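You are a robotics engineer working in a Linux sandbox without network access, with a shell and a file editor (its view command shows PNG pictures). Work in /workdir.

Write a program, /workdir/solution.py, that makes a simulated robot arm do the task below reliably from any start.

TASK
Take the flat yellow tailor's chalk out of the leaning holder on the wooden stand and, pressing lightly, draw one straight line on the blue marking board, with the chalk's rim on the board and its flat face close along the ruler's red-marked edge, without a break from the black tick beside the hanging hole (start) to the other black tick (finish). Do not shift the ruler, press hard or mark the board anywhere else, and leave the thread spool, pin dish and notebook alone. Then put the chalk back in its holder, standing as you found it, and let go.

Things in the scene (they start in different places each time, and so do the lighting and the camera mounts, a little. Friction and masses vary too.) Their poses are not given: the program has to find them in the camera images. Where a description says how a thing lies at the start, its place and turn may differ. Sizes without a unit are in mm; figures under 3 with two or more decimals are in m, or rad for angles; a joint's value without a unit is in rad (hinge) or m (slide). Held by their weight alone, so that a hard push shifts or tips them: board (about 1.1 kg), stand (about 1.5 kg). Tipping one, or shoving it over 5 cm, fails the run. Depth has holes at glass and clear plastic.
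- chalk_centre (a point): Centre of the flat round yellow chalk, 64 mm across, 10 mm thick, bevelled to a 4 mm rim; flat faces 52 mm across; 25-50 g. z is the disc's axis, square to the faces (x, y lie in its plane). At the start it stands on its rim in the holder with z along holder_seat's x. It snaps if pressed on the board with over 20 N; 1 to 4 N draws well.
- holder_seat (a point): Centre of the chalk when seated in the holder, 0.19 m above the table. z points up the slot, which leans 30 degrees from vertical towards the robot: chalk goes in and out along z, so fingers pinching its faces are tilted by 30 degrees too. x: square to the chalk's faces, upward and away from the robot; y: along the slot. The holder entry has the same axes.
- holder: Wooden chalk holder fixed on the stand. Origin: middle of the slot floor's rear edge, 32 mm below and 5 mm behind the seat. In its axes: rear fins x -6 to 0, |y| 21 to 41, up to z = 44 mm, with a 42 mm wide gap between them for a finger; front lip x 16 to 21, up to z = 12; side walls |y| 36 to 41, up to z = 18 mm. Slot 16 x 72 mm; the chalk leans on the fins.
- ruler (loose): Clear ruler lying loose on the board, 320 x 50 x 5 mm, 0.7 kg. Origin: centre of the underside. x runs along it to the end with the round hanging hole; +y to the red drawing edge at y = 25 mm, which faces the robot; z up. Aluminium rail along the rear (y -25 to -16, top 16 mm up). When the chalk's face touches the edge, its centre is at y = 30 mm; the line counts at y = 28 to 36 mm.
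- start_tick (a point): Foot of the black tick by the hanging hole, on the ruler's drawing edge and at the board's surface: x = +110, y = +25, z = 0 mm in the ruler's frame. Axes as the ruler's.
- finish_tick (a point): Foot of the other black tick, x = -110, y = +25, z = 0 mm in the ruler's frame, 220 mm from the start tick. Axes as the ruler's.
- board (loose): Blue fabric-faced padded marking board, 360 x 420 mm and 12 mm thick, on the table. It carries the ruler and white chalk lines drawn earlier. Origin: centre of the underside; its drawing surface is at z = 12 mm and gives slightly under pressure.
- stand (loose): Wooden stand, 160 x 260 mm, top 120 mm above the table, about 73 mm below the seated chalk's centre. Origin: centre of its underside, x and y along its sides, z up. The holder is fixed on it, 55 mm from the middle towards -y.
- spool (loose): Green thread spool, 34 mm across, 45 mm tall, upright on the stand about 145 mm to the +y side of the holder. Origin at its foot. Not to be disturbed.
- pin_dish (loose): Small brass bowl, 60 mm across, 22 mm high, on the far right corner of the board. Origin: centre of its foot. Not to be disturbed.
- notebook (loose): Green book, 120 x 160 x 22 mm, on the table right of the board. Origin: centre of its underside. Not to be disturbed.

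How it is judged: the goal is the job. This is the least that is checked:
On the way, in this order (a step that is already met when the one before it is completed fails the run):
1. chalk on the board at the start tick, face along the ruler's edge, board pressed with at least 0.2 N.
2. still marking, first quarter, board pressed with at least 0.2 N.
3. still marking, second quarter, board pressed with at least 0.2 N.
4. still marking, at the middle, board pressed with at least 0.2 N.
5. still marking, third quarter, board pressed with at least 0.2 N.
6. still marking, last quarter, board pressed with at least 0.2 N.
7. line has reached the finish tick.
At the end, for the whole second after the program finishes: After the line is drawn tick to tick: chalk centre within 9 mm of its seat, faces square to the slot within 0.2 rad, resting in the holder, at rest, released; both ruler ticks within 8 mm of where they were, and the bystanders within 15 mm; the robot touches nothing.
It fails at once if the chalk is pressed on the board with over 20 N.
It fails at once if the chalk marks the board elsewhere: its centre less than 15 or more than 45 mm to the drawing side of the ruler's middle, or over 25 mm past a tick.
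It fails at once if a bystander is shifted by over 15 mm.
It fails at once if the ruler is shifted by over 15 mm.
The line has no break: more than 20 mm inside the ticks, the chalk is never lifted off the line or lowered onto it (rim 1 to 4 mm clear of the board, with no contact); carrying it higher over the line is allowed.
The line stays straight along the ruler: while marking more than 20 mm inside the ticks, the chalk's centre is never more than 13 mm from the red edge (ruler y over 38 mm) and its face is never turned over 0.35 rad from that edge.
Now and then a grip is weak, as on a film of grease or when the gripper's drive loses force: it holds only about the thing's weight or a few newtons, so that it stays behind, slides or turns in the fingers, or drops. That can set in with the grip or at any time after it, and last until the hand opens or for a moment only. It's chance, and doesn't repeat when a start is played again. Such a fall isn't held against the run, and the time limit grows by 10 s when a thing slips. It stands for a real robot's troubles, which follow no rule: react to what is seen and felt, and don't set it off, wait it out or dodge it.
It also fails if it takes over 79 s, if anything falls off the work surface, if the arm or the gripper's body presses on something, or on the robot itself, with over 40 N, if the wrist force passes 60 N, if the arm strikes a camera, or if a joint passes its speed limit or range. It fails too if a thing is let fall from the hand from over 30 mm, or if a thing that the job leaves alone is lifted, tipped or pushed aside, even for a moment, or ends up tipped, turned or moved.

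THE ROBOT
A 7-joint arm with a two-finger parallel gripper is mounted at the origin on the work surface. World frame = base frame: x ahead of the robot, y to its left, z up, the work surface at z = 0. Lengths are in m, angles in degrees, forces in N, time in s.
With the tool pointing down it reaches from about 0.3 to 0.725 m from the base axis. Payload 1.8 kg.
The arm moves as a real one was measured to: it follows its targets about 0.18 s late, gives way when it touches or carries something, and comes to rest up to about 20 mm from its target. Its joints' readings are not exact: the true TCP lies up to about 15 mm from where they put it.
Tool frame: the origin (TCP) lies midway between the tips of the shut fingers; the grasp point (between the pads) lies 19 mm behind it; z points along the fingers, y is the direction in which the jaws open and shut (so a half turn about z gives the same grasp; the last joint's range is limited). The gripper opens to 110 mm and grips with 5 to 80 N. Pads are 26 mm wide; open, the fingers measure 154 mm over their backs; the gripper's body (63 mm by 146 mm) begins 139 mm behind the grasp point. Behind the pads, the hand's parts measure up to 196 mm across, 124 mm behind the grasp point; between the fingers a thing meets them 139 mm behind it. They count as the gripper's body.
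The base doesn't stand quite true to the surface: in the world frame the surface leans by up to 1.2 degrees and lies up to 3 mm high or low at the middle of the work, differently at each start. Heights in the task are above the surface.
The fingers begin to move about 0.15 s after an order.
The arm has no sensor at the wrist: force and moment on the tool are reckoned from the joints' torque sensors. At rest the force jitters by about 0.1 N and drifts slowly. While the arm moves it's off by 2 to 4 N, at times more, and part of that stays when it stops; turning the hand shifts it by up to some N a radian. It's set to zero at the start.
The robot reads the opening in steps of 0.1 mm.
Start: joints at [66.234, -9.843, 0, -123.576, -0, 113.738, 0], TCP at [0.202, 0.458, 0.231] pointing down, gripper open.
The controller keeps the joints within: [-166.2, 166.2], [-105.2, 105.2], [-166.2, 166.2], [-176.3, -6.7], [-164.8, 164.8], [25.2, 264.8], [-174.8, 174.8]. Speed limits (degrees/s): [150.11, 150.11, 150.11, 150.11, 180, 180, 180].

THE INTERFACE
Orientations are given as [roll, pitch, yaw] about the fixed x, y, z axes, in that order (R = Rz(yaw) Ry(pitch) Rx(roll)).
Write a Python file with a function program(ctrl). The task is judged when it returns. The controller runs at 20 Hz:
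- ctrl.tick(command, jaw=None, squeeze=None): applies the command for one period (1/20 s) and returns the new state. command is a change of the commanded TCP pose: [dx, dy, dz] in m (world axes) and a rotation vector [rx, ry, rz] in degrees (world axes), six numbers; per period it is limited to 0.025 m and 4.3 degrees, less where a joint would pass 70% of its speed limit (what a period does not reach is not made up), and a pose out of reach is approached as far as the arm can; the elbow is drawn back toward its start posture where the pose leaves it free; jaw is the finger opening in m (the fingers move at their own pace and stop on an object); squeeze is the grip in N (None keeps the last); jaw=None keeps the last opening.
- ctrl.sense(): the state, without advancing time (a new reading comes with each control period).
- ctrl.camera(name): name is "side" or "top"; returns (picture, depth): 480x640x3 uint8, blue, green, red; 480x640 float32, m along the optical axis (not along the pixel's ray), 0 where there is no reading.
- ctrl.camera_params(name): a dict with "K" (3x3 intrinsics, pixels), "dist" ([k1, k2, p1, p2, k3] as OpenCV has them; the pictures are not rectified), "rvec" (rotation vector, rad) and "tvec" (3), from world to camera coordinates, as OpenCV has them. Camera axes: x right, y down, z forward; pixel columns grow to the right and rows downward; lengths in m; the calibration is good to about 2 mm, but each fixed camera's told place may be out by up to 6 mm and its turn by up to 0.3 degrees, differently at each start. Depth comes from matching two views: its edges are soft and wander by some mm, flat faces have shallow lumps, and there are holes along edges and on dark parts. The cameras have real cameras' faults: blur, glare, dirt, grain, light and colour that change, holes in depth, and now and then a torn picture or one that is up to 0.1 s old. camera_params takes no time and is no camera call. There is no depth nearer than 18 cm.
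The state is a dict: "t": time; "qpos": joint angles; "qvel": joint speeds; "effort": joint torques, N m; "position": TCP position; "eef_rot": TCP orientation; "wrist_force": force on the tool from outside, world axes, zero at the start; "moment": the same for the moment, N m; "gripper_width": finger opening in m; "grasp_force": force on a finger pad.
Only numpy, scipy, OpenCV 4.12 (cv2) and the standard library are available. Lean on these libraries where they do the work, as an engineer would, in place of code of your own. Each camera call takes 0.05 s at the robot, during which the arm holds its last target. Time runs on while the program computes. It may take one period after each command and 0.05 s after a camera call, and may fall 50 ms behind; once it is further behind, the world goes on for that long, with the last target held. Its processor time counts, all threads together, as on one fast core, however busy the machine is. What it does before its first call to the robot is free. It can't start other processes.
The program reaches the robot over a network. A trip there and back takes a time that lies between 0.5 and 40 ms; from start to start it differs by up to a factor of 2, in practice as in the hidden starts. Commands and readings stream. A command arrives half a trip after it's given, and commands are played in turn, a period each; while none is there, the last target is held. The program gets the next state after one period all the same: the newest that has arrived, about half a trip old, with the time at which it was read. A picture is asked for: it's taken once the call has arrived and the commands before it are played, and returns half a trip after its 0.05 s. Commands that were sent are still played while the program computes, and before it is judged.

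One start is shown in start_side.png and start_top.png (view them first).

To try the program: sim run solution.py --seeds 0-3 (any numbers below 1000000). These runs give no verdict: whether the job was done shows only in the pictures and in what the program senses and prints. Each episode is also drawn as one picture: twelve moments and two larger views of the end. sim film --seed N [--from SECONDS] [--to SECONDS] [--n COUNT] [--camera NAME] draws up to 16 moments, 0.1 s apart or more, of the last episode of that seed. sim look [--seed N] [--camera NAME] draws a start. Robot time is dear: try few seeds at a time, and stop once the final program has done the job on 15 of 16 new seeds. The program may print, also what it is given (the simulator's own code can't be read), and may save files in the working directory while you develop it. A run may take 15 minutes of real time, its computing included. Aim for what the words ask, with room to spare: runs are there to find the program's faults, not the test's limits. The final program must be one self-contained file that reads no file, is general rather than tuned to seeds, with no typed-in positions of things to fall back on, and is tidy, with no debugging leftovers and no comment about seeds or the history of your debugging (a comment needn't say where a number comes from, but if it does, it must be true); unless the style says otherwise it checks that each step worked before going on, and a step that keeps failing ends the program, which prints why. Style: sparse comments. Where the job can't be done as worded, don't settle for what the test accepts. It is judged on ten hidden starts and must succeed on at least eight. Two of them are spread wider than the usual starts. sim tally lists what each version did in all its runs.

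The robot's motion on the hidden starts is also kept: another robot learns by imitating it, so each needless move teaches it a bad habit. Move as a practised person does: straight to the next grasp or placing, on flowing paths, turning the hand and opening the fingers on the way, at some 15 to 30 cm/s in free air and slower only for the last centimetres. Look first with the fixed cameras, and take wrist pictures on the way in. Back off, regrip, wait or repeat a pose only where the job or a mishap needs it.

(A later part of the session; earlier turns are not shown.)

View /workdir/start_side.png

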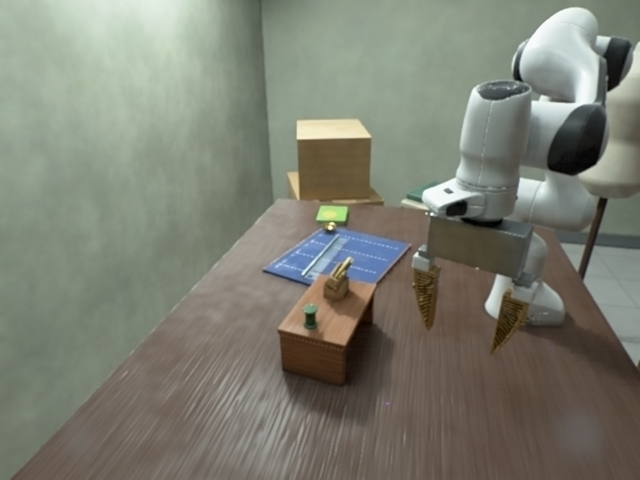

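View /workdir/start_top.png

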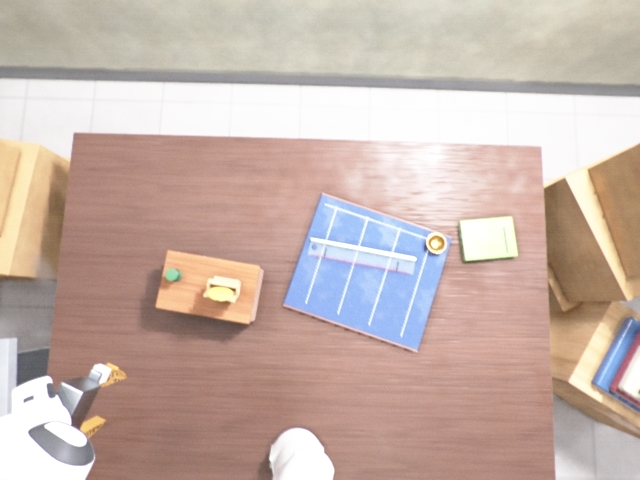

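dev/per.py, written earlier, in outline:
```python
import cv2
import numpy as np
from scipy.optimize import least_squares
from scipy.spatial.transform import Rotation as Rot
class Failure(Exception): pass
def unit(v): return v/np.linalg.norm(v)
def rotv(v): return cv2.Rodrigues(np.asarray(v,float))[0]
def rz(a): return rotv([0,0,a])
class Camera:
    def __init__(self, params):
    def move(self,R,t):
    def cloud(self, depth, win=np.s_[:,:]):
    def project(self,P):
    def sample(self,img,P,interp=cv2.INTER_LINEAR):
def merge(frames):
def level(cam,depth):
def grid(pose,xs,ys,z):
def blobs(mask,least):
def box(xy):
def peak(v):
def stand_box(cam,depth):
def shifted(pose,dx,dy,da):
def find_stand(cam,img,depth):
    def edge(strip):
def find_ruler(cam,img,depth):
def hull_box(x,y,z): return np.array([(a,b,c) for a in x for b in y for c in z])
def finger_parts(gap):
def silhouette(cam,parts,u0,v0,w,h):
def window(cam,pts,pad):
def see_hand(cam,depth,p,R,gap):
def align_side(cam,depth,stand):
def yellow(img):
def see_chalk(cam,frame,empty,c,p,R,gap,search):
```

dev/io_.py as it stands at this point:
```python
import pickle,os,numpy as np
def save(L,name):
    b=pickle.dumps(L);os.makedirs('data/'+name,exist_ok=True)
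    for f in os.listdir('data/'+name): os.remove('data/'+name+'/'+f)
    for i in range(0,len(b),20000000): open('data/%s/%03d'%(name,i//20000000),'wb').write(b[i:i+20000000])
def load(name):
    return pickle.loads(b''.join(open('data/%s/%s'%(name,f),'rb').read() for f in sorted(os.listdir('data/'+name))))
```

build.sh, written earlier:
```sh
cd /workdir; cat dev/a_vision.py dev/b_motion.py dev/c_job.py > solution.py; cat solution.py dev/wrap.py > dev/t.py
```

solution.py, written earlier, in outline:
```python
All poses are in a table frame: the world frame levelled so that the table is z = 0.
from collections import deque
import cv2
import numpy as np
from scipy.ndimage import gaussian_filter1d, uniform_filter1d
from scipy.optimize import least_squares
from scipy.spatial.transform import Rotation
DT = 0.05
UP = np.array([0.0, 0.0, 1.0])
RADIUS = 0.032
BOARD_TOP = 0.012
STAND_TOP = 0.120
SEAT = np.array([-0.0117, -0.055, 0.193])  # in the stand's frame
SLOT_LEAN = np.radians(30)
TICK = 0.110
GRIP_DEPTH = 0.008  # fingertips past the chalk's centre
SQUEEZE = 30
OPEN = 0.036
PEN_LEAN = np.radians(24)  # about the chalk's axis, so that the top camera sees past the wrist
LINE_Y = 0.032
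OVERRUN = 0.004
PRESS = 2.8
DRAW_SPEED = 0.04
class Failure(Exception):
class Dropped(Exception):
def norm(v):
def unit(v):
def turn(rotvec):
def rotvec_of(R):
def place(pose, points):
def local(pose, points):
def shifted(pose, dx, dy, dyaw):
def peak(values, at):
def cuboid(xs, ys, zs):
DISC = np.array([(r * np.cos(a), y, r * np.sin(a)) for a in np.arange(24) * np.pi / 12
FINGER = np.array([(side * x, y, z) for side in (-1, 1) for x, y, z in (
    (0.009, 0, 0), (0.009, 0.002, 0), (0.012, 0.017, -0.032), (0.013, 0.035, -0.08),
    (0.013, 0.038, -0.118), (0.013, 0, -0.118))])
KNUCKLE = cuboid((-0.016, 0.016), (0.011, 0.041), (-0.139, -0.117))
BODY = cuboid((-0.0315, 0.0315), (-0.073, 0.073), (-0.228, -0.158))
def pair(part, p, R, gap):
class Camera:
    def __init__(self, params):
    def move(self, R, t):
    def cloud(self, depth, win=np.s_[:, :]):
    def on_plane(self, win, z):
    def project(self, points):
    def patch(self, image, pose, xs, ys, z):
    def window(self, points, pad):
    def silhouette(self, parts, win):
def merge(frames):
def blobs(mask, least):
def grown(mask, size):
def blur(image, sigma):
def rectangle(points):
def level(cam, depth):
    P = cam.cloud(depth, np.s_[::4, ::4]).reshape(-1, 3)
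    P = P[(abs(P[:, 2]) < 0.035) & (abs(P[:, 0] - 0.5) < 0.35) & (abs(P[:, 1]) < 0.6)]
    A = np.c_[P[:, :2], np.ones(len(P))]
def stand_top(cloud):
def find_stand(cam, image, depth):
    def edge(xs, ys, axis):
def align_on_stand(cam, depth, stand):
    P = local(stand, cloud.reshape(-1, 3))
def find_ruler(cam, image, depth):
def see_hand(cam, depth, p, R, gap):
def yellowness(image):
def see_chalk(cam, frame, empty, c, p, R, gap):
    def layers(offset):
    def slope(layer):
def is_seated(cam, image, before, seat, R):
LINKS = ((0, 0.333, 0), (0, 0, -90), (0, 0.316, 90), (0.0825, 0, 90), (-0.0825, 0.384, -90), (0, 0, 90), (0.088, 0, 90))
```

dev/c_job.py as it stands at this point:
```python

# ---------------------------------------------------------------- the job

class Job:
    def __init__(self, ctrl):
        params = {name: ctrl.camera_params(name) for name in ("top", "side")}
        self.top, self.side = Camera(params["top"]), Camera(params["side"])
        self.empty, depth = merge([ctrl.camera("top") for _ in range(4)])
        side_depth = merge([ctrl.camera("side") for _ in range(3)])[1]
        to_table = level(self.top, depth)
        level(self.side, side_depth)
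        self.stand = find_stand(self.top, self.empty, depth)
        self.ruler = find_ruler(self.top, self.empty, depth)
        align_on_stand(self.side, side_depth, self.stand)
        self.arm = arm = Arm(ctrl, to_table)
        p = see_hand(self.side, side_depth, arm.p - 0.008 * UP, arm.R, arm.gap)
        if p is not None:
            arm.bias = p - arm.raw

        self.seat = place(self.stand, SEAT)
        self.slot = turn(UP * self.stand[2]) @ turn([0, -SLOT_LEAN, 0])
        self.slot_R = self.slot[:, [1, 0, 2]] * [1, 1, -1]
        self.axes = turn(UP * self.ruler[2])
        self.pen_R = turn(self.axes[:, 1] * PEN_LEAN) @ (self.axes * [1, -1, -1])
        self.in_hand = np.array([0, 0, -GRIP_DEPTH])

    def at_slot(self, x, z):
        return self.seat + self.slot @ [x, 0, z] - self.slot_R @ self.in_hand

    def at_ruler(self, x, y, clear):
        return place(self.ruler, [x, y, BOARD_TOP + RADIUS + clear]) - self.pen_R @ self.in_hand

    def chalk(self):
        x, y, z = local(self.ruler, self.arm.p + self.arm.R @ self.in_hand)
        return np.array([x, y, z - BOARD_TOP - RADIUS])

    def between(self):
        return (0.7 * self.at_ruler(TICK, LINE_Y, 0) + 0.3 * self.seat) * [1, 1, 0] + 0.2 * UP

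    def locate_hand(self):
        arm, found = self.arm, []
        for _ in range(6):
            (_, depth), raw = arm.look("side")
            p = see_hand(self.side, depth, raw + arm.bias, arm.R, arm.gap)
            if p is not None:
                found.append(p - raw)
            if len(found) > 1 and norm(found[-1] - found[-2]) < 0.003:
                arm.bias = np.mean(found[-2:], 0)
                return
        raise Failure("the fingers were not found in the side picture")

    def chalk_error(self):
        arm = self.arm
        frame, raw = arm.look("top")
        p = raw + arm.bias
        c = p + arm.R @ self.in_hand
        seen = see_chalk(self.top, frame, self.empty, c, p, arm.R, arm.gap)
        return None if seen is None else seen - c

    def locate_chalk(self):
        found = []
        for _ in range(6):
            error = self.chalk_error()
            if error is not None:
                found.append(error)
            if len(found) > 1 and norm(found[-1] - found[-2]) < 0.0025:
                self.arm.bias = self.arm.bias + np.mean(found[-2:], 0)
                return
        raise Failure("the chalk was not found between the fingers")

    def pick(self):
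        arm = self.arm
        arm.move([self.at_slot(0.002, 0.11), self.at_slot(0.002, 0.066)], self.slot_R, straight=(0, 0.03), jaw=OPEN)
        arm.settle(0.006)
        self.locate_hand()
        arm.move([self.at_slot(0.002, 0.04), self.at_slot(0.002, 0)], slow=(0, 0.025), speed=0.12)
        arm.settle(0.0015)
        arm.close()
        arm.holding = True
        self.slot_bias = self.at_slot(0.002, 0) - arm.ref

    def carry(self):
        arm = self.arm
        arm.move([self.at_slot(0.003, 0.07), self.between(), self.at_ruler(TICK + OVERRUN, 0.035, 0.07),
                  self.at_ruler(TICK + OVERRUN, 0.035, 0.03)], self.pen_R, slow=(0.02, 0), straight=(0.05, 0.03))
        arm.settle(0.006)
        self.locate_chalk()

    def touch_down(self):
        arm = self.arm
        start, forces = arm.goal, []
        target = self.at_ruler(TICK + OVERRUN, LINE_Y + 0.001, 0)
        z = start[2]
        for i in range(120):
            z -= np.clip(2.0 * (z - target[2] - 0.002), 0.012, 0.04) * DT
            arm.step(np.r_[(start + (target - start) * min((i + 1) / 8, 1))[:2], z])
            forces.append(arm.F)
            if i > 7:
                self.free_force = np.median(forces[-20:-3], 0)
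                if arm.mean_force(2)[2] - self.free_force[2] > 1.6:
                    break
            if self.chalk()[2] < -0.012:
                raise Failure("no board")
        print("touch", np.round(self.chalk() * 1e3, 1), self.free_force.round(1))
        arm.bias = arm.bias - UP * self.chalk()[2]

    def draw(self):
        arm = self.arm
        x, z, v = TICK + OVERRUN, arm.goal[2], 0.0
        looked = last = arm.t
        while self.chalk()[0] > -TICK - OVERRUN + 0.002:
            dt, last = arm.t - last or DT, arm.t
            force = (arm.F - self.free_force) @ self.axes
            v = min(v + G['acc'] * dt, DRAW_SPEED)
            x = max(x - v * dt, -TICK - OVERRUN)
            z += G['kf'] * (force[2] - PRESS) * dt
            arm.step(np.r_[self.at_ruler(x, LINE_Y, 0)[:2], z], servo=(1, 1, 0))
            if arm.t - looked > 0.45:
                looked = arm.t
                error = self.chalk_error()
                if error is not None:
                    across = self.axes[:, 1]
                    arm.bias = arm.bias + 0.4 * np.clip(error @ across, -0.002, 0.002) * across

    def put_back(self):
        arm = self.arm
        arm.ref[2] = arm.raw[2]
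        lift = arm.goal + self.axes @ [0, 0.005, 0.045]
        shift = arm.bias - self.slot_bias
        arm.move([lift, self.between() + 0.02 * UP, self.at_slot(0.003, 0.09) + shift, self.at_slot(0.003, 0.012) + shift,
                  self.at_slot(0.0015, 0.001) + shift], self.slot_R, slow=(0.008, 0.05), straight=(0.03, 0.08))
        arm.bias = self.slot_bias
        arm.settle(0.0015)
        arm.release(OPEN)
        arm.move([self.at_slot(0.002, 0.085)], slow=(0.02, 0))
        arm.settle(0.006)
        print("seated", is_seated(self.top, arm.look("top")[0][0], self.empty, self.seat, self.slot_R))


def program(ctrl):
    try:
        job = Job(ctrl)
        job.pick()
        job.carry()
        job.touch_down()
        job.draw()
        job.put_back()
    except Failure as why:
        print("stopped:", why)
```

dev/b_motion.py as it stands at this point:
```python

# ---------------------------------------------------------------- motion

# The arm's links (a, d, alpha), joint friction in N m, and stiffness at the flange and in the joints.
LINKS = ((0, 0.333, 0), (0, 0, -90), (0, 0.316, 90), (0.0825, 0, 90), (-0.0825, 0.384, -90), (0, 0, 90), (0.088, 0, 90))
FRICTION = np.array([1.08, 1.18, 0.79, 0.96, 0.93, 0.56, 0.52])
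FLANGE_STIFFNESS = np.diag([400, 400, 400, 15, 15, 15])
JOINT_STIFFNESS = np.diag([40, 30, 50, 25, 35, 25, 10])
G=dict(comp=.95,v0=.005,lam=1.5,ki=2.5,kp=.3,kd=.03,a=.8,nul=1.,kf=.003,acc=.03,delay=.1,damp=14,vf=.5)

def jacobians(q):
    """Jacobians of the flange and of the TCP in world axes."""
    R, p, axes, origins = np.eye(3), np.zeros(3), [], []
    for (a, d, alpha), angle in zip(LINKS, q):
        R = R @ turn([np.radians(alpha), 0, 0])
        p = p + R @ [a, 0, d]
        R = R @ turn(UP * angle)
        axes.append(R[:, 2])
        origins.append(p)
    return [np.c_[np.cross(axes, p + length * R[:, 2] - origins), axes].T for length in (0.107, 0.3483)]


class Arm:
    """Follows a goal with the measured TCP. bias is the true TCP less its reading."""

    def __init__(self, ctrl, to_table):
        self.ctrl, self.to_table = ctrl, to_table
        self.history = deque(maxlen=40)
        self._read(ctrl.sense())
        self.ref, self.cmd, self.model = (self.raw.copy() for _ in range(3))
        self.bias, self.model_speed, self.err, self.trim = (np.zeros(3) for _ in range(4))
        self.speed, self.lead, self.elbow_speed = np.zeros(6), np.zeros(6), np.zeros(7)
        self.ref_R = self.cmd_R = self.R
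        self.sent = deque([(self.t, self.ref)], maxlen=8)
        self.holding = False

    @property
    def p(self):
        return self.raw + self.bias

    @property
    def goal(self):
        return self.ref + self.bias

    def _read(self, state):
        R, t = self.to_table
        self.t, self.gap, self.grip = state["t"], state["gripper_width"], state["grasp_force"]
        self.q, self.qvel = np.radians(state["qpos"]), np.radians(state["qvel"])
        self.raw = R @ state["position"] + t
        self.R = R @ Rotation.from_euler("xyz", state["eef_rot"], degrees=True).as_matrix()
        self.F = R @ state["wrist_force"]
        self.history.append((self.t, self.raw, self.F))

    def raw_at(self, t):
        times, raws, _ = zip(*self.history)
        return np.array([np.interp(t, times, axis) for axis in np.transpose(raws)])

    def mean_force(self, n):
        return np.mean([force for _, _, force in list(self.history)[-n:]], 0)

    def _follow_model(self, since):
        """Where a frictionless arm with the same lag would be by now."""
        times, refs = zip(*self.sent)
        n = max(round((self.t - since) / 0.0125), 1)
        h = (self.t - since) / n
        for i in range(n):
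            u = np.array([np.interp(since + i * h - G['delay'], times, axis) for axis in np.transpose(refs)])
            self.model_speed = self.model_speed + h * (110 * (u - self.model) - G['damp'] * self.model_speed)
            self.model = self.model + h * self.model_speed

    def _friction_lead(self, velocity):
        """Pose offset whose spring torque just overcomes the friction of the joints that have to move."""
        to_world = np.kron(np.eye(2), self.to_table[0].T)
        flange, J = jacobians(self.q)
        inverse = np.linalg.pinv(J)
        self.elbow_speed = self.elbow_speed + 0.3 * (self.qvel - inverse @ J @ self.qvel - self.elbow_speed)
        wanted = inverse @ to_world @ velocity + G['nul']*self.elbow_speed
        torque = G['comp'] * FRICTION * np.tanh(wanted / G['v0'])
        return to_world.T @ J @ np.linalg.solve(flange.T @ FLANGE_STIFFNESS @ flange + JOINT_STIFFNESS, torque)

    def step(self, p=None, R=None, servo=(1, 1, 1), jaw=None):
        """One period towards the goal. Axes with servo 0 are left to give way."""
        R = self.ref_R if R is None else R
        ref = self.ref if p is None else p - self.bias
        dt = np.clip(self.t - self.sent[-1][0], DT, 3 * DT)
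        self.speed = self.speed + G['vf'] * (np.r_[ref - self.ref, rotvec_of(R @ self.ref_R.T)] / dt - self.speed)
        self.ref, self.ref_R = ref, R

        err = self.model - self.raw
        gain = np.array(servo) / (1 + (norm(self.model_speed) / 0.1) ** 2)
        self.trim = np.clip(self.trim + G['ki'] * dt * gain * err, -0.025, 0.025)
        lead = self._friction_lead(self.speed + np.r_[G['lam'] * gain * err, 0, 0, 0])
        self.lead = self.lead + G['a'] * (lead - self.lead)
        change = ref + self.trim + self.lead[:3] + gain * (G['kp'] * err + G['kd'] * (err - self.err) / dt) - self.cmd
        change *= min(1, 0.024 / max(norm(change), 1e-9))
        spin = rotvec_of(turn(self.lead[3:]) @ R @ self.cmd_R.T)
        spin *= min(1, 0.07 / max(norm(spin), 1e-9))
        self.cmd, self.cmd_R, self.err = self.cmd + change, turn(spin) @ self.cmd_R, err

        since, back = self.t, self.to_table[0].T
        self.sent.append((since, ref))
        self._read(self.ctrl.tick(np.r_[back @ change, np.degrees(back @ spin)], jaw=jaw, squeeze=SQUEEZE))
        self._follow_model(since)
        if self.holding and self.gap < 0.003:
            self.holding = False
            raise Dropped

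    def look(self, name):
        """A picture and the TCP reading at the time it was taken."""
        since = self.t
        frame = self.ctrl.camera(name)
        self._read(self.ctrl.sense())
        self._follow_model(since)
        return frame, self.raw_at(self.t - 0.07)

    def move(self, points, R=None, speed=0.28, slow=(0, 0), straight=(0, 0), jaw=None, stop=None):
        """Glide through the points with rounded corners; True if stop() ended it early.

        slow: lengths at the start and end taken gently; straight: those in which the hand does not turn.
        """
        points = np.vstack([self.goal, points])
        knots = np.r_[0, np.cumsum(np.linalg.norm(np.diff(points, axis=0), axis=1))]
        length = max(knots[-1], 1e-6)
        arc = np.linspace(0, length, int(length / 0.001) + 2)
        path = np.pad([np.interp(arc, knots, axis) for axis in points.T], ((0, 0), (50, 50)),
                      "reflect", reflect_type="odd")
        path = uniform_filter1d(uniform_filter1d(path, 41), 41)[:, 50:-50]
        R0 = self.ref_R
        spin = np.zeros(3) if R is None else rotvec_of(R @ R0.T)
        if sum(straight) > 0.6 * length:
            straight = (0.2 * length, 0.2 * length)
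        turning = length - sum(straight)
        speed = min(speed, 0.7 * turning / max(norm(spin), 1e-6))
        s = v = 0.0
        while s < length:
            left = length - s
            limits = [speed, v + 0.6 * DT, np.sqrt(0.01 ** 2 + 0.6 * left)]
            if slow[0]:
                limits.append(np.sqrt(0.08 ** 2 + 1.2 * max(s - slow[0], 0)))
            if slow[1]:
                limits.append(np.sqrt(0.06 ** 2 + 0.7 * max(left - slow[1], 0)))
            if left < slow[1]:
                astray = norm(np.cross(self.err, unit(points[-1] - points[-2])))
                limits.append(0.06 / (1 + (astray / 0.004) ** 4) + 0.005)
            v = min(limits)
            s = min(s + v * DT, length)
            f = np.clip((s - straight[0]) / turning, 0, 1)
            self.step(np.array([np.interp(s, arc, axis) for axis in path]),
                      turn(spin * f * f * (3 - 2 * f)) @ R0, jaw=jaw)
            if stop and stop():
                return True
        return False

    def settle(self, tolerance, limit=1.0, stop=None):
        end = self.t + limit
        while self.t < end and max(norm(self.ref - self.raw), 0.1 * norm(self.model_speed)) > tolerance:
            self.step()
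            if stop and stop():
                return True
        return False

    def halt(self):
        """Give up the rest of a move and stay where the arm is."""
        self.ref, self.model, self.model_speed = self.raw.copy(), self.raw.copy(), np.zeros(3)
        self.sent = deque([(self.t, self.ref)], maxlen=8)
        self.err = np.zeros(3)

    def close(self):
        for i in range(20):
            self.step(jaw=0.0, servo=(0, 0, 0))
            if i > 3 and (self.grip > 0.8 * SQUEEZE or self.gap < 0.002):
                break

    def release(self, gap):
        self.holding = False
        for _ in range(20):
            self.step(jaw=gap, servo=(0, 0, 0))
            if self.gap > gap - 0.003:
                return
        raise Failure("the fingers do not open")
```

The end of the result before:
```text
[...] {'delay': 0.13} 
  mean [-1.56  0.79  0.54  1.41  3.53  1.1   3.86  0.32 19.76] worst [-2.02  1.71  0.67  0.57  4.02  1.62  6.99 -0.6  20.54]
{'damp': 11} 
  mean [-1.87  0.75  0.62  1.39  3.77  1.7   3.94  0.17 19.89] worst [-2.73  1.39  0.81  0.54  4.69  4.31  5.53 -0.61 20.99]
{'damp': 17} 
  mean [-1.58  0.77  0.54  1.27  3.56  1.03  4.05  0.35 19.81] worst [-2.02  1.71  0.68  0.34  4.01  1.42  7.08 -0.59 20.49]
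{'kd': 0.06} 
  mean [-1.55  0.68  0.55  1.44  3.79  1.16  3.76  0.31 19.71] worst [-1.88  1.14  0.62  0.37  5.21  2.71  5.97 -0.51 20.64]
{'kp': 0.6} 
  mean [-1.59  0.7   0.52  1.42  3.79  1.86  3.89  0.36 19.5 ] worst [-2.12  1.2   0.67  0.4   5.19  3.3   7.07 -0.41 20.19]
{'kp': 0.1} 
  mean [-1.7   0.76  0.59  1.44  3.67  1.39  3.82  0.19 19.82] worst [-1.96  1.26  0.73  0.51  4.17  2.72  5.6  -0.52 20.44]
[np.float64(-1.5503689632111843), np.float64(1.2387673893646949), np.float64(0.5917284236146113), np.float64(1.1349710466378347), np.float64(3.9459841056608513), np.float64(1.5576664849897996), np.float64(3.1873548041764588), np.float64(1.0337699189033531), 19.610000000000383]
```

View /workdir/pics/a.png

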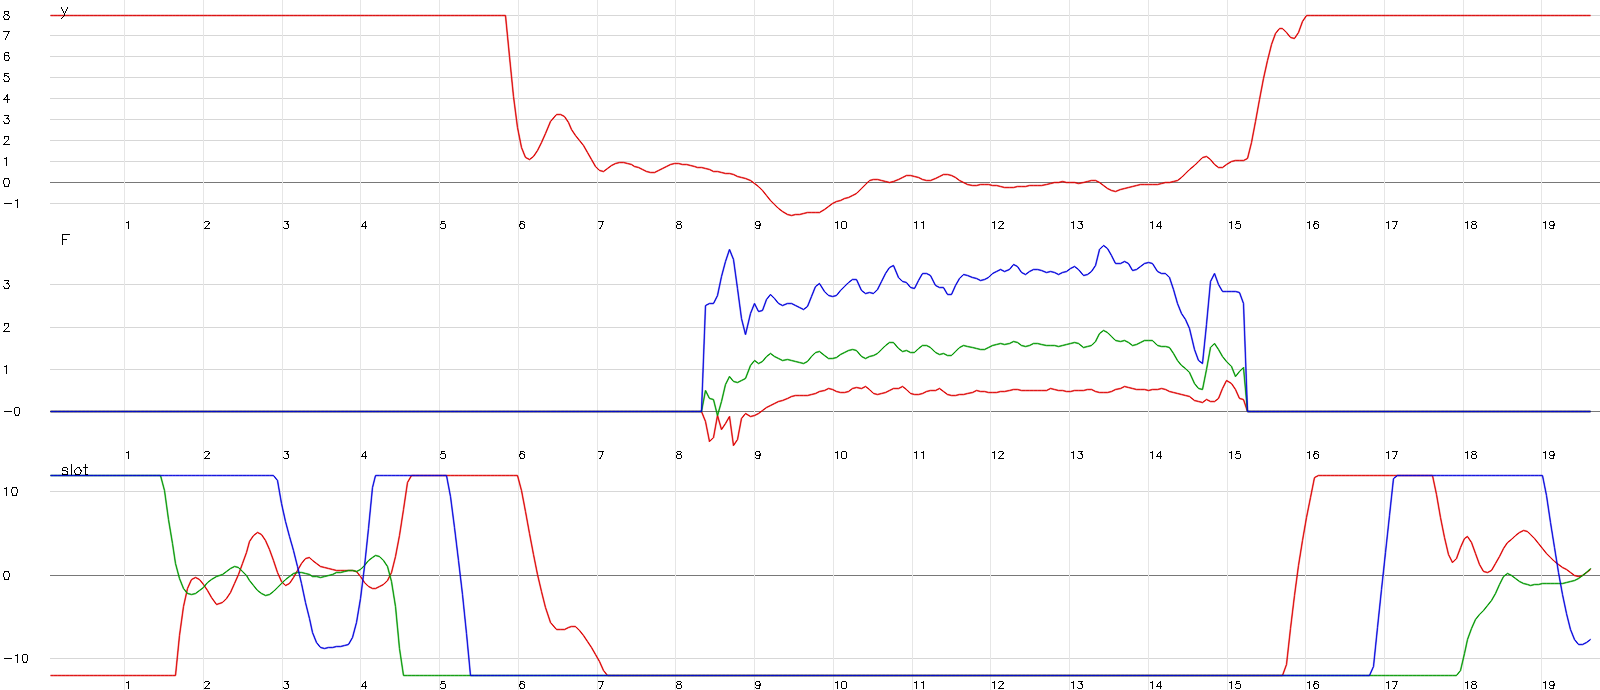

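```bash
cd /workdir; export OMP_NUM_THREADS=1 OPENBLAS_NUM_THREADS=1; sed -i "s/kd=.03,a=.8,nul=1.,kf=.003,acc=.03,delay=.1,damp=14/kd=.045,a=.8,nul=1.,kf=.002,acc=.03,delay=.11,damp=15/" dev/b_motion.py
python3 - <<'E'
s=open('dev/c_job.py').read()
s=s.replace("v = min(v + G['acc'] * dt, DRAW_SPEED)","v = min(v + G['acc'] * dt, DRAW_SPEED, np.sqrt(0.015 ** 2 + 0.12 * max(x + TICK + OVERRUN, 0)))").replace("x = max(x - v * dt, -TICK - OVERRUN)","x -= v * dt").replace("-TICK - OVERRUN + 0.002:","-TICK - 0.002:")
open('dev/c_job.py','w').write(s)
E
sh dev/build.sh; python3 dev/tune.py "[{},{'vf':.3}]"
cat > dev/summ.py <<'E'
import sys,re;sys.path.insert(0,'dev')
from per import *;from io_ import *
import importlib.util
sys.path.insert(0,'.');import solution as S
txt=open(sys.argv[1]).read()
for blk in re.split(r'(?m)^(?=seed \d+:)',txt)[1:]:
    m=re.search(r'LOG (r\d+) (T=\S+)',blk)
    if not m: print(blk);continue
    L=load(m[1]);g=L['log'];t=np.array([x[2]['t'] for x in g]);A=lambda k:np.array([x[3][k] for x in g]);N=L['notes']
    said=[l.strip() for l in blk.split('printed:')[1].splitlines() if l.startswith('    ') and 'LOG' not in l]
    head=blk.splitlines()[0];head=head if 'ran' not in head else head.split(':')[0]
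    out=f"{head} {m[1]} {m[2]} W={re.search(r'wrist_N.: ([0-9.]+)',blk)[1]} js={re.search(r'joint_speed.: ([0-9.]+)',blk)[1]}"
    try:
        rp=[x[4] for x in N if x[0]=='find_ruler'][0];sp=[x[4] for x in N if x[0]=='find_stand'][0]
        t0=[x[1] for x in N if x[0]=='draw'][0];t1=[x[1] for x in N if x[0]=='put_back' and x[1]>t0][0]
        k=(t>t0+.2)&(t<t1);P=S.local(rp,A('raw')+A('bias')-A('R')[:,:,2]*.008)*1e3
        sc=[x[4] for x in N if x[0]=='see_chalk' and t0<=x[1]<t1];V=S.local(rp,np.array([x for x in sc if x is not None]))*1e3
        F=A('F')[:,2];f0=np.median(F[(t>t0-1)&(t<t0-.2)]);Fs=np.convolve(F,np.ones(3)/3,'same')-f0;f1=np.mean(F[(t>t1+.35)&(t<t1+.8)])-f0
        al=[((x[4]-x[3][0])@rz(rp[2]))[0]*1e3 for x in N if x[0]=='see_chalk' and t0<=x[1]<t1 and x[4] is not None]
        out+=' y[%.1f %.1f] seen[%.1f %.1f] %d/%d x[%.0f %.0f] al %.1f F[%.1f %.1f] after %.1f dz[%.1f %.1f]'%(P[k,1].min(),P[k,1].max(),V[:,1].min(),V[:,1].max(),len(V),len(sc),P[k,0].max(),P[k,0].min(),np.median(al[-4:]),Fs[k].min(),Fs[k].max(),f1,P[k,2].min()-44,P[k,2].max()-44)
        cam=S.Camera(L['top_p']);S.level(cam,S.merge([p[1] for p in L['pics'][:4]])[1]);im,de=S.merge(L['end']['top'])
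        r2=S.find_ruler(cam,im,de);out+=' ruler %.1f'%(1e3*np.linalg.norm(S.place(r2,[[.11,.025,0],[-.11,.025,0]])-S.place(rp,[[.11,.025,0],[-.11,.025,0]]),axis=1).max())
    except Exception as e: out+=' ?'+repr(e)[:40]
    gr=A('grip')[(A('gap')<.012)&(A('gap')>.003)];gp=A('gap')[(A('grip')>20)&(A('gap')<.012)]
    if len(gr) and len(gp):out+=' weak %d gap[%.1f %.1f]'%((gr<25).sum(),gp.min()*1e3,gp.max()*1e3)
    print(out,'\n     ',' | '.join(said))
E
sim run dev/t.py --seeds 0-11 > dev/o.txt; python3 dev/summ.py dev/o.txt
```

```text
ymin ymax ystd Fmin Fmax grasp slotx lifty T
{} 
  mean [-1.43  0.66  0.49  1.48  3.5   1.25  3.83 -0.01 19.73] worst [-1.9   1.02  0.6   0.66  3.81  1.96  6.31 -0.82 20.51]
{'vf': 0.3} 
  mean [-1.45  0.7   0.51  1.49  3.6   1.26  3.39 -0.13 19.62] worst [-1.87  1.11  0.62  0.72  4.13  1.93  5.96 -0.8  20.31]
seed 0 r8428 T=21.8 W=4.26 js=0.28 y[30.2 32.3] seen[30.2 32.2] 13/13 x[114 -110] al -2.4 F[1.1 3.7] after -1.5 dz[0.0 1.3] ruler 0.5 weak 0 gap[8.4 8.4] 
      touch [113.9  32.6  -6.3] [-3.9 -0.7 -2.9] | seated 0.984372
seed 1 r6709 T=21.6 W=12.14 js=0.48 y[30.4 33.0] seen[30.0 32.0] 13/13 x[115 -109] al 1.7 F[1.1 4.1] after -2.1 dz[-0.1 0.2] ruler 0.3 weak 2 gap[8.1 8.4] 
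      touch [114.3  33.1   4. ] [2. 2. 1.] | seated 0.97044975
seed 2 r6913 T=22.1 W=3.85 js=0.21 y[30.8 32.5] seen[29.7 33.2] 13/13 x[114 -110] al 0.4 F[1.2 4.3] after -1.2 dz[-0.3 0.4] ruler 0.3 weak 0 gap[8.4 8.4] 
      touch [114.1  32.6  -5.1] [ 0.7 -0.8 -0.3] | seated 0.98406494
seed 3 r6729 T=23.0 W=3.67 js=0.25 y[30.3 32.7] seen[31.4 33.0] 13/13 x[114 -110] al -0.9 F[1.4 4.2] after -1.1 dz[-0.5 0.1] ruler 0.0 weak 0 gap[8.5 8.5] 
      touch [114.   32.2  -6.7] [-0.8 -0.1 -1.8] | seated 0.9622347
seed 4 r6556 T=21.8 W=3.5 js=0.32 y[30.4 32.6] seen[31.4 33.0] 13/13 x[114 -110] al 2.1 F[1.7 3.9] after -1.0 dz[-0.3 0.0] ruler 0.1 weak 0 gap[8.5 8.5] 
      touch [114.   32.6  -4.2] [2.5 1.7 1. ] | seated 0.8896095
seed 5 r3160 T=21.5 W=3.29 js=0.33 y[31.1 32.6] seen[31.2 32.9] 14/14 x[114 -108] al -0.5 F[1.1 4.2] after -1.0 dz[-0.3 0.3] ruler 0.0 weak 0 gap[8.4 8.5] 
      touch [114.1  32.5  -1.3] [ 0.6  1.4 -1.3] | seated 0.99664545
seed 6 r5018 T=21.4 W=3.59 js=0.26 y[30.9 32.4] seen[30.8 32.5] 13/13 x[114 -109] al 3.5 F[1.2 4.1] after -1.5 dz[-0.3 0.0] ruler 0.1 weak 0 gap[8.4 8.4] 
      touch [113.8  32.4  -7.7] [-3.3 -0.3 -1. ] | seated 0.938629
seed 7 r5193 T=22.6 W=3.13 js=0.33 y[30.9 32.2] seen[30.1 33.0] 13/13 x[114 -110] al 0.2 F[1.4 3.9] after -1.1 dz[-0.1 1.2] ruler 0.0 weak 0 gap[8.4 8.4] 
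      touch [113.9  32.8  -3.7] [-0.9  1.6 -1.1] | seated 0.97303104
seed 8 r9410 T=20.6 W=2.65 js=0.39 y[30.3 33.2] seen[30.5 32.4] 14/14 x[114 -109] al -5.7 F[-0.2 4.0] after -0.7 dz[-24.2 -7.9] ruler 0.0 weak 0 gap[8.4 8.4] 
      touch [114.3  32.4  18.8] [2.2 1.8 1.3] | seated 0.99110085
seed 9 r3822 T=21.9 W=4.24 js=0.24 y[31.1 32.9] seen[31.1 33.2] 12/13 x[114 -110] al -1.9 F[1.0 4.0] after -1.3 dz[-0.2 0.2] ruler 0.5 weak 0 gap[8.3 8.4] 
      touch [114.   32.6  -4.1] [-0.7  0.3 -1.7] | seated 0.9727395
seed 10 r5216 T=22.7 W=4.49 js=0.34 y[29.4 32.7] seen[29.8 32.8] 13/14 x[114 -109] al -0.1 F[1.6 4.1] after -1.9 dz[-0.8 -0.1] ruler 0.1 weak 0 gap[8.5 8.5] 
      touch [114.2  32.7  -0.4] [-1.1 -0.3  1.2] | seated 0.95856327
seed 11 r9922 T=7.6 W=3.91 js=0.23 ?IndexError('list index out of range') weak 0 gap[8.5 8.5] 
      stopped: the chalk was not found between the fingers
```

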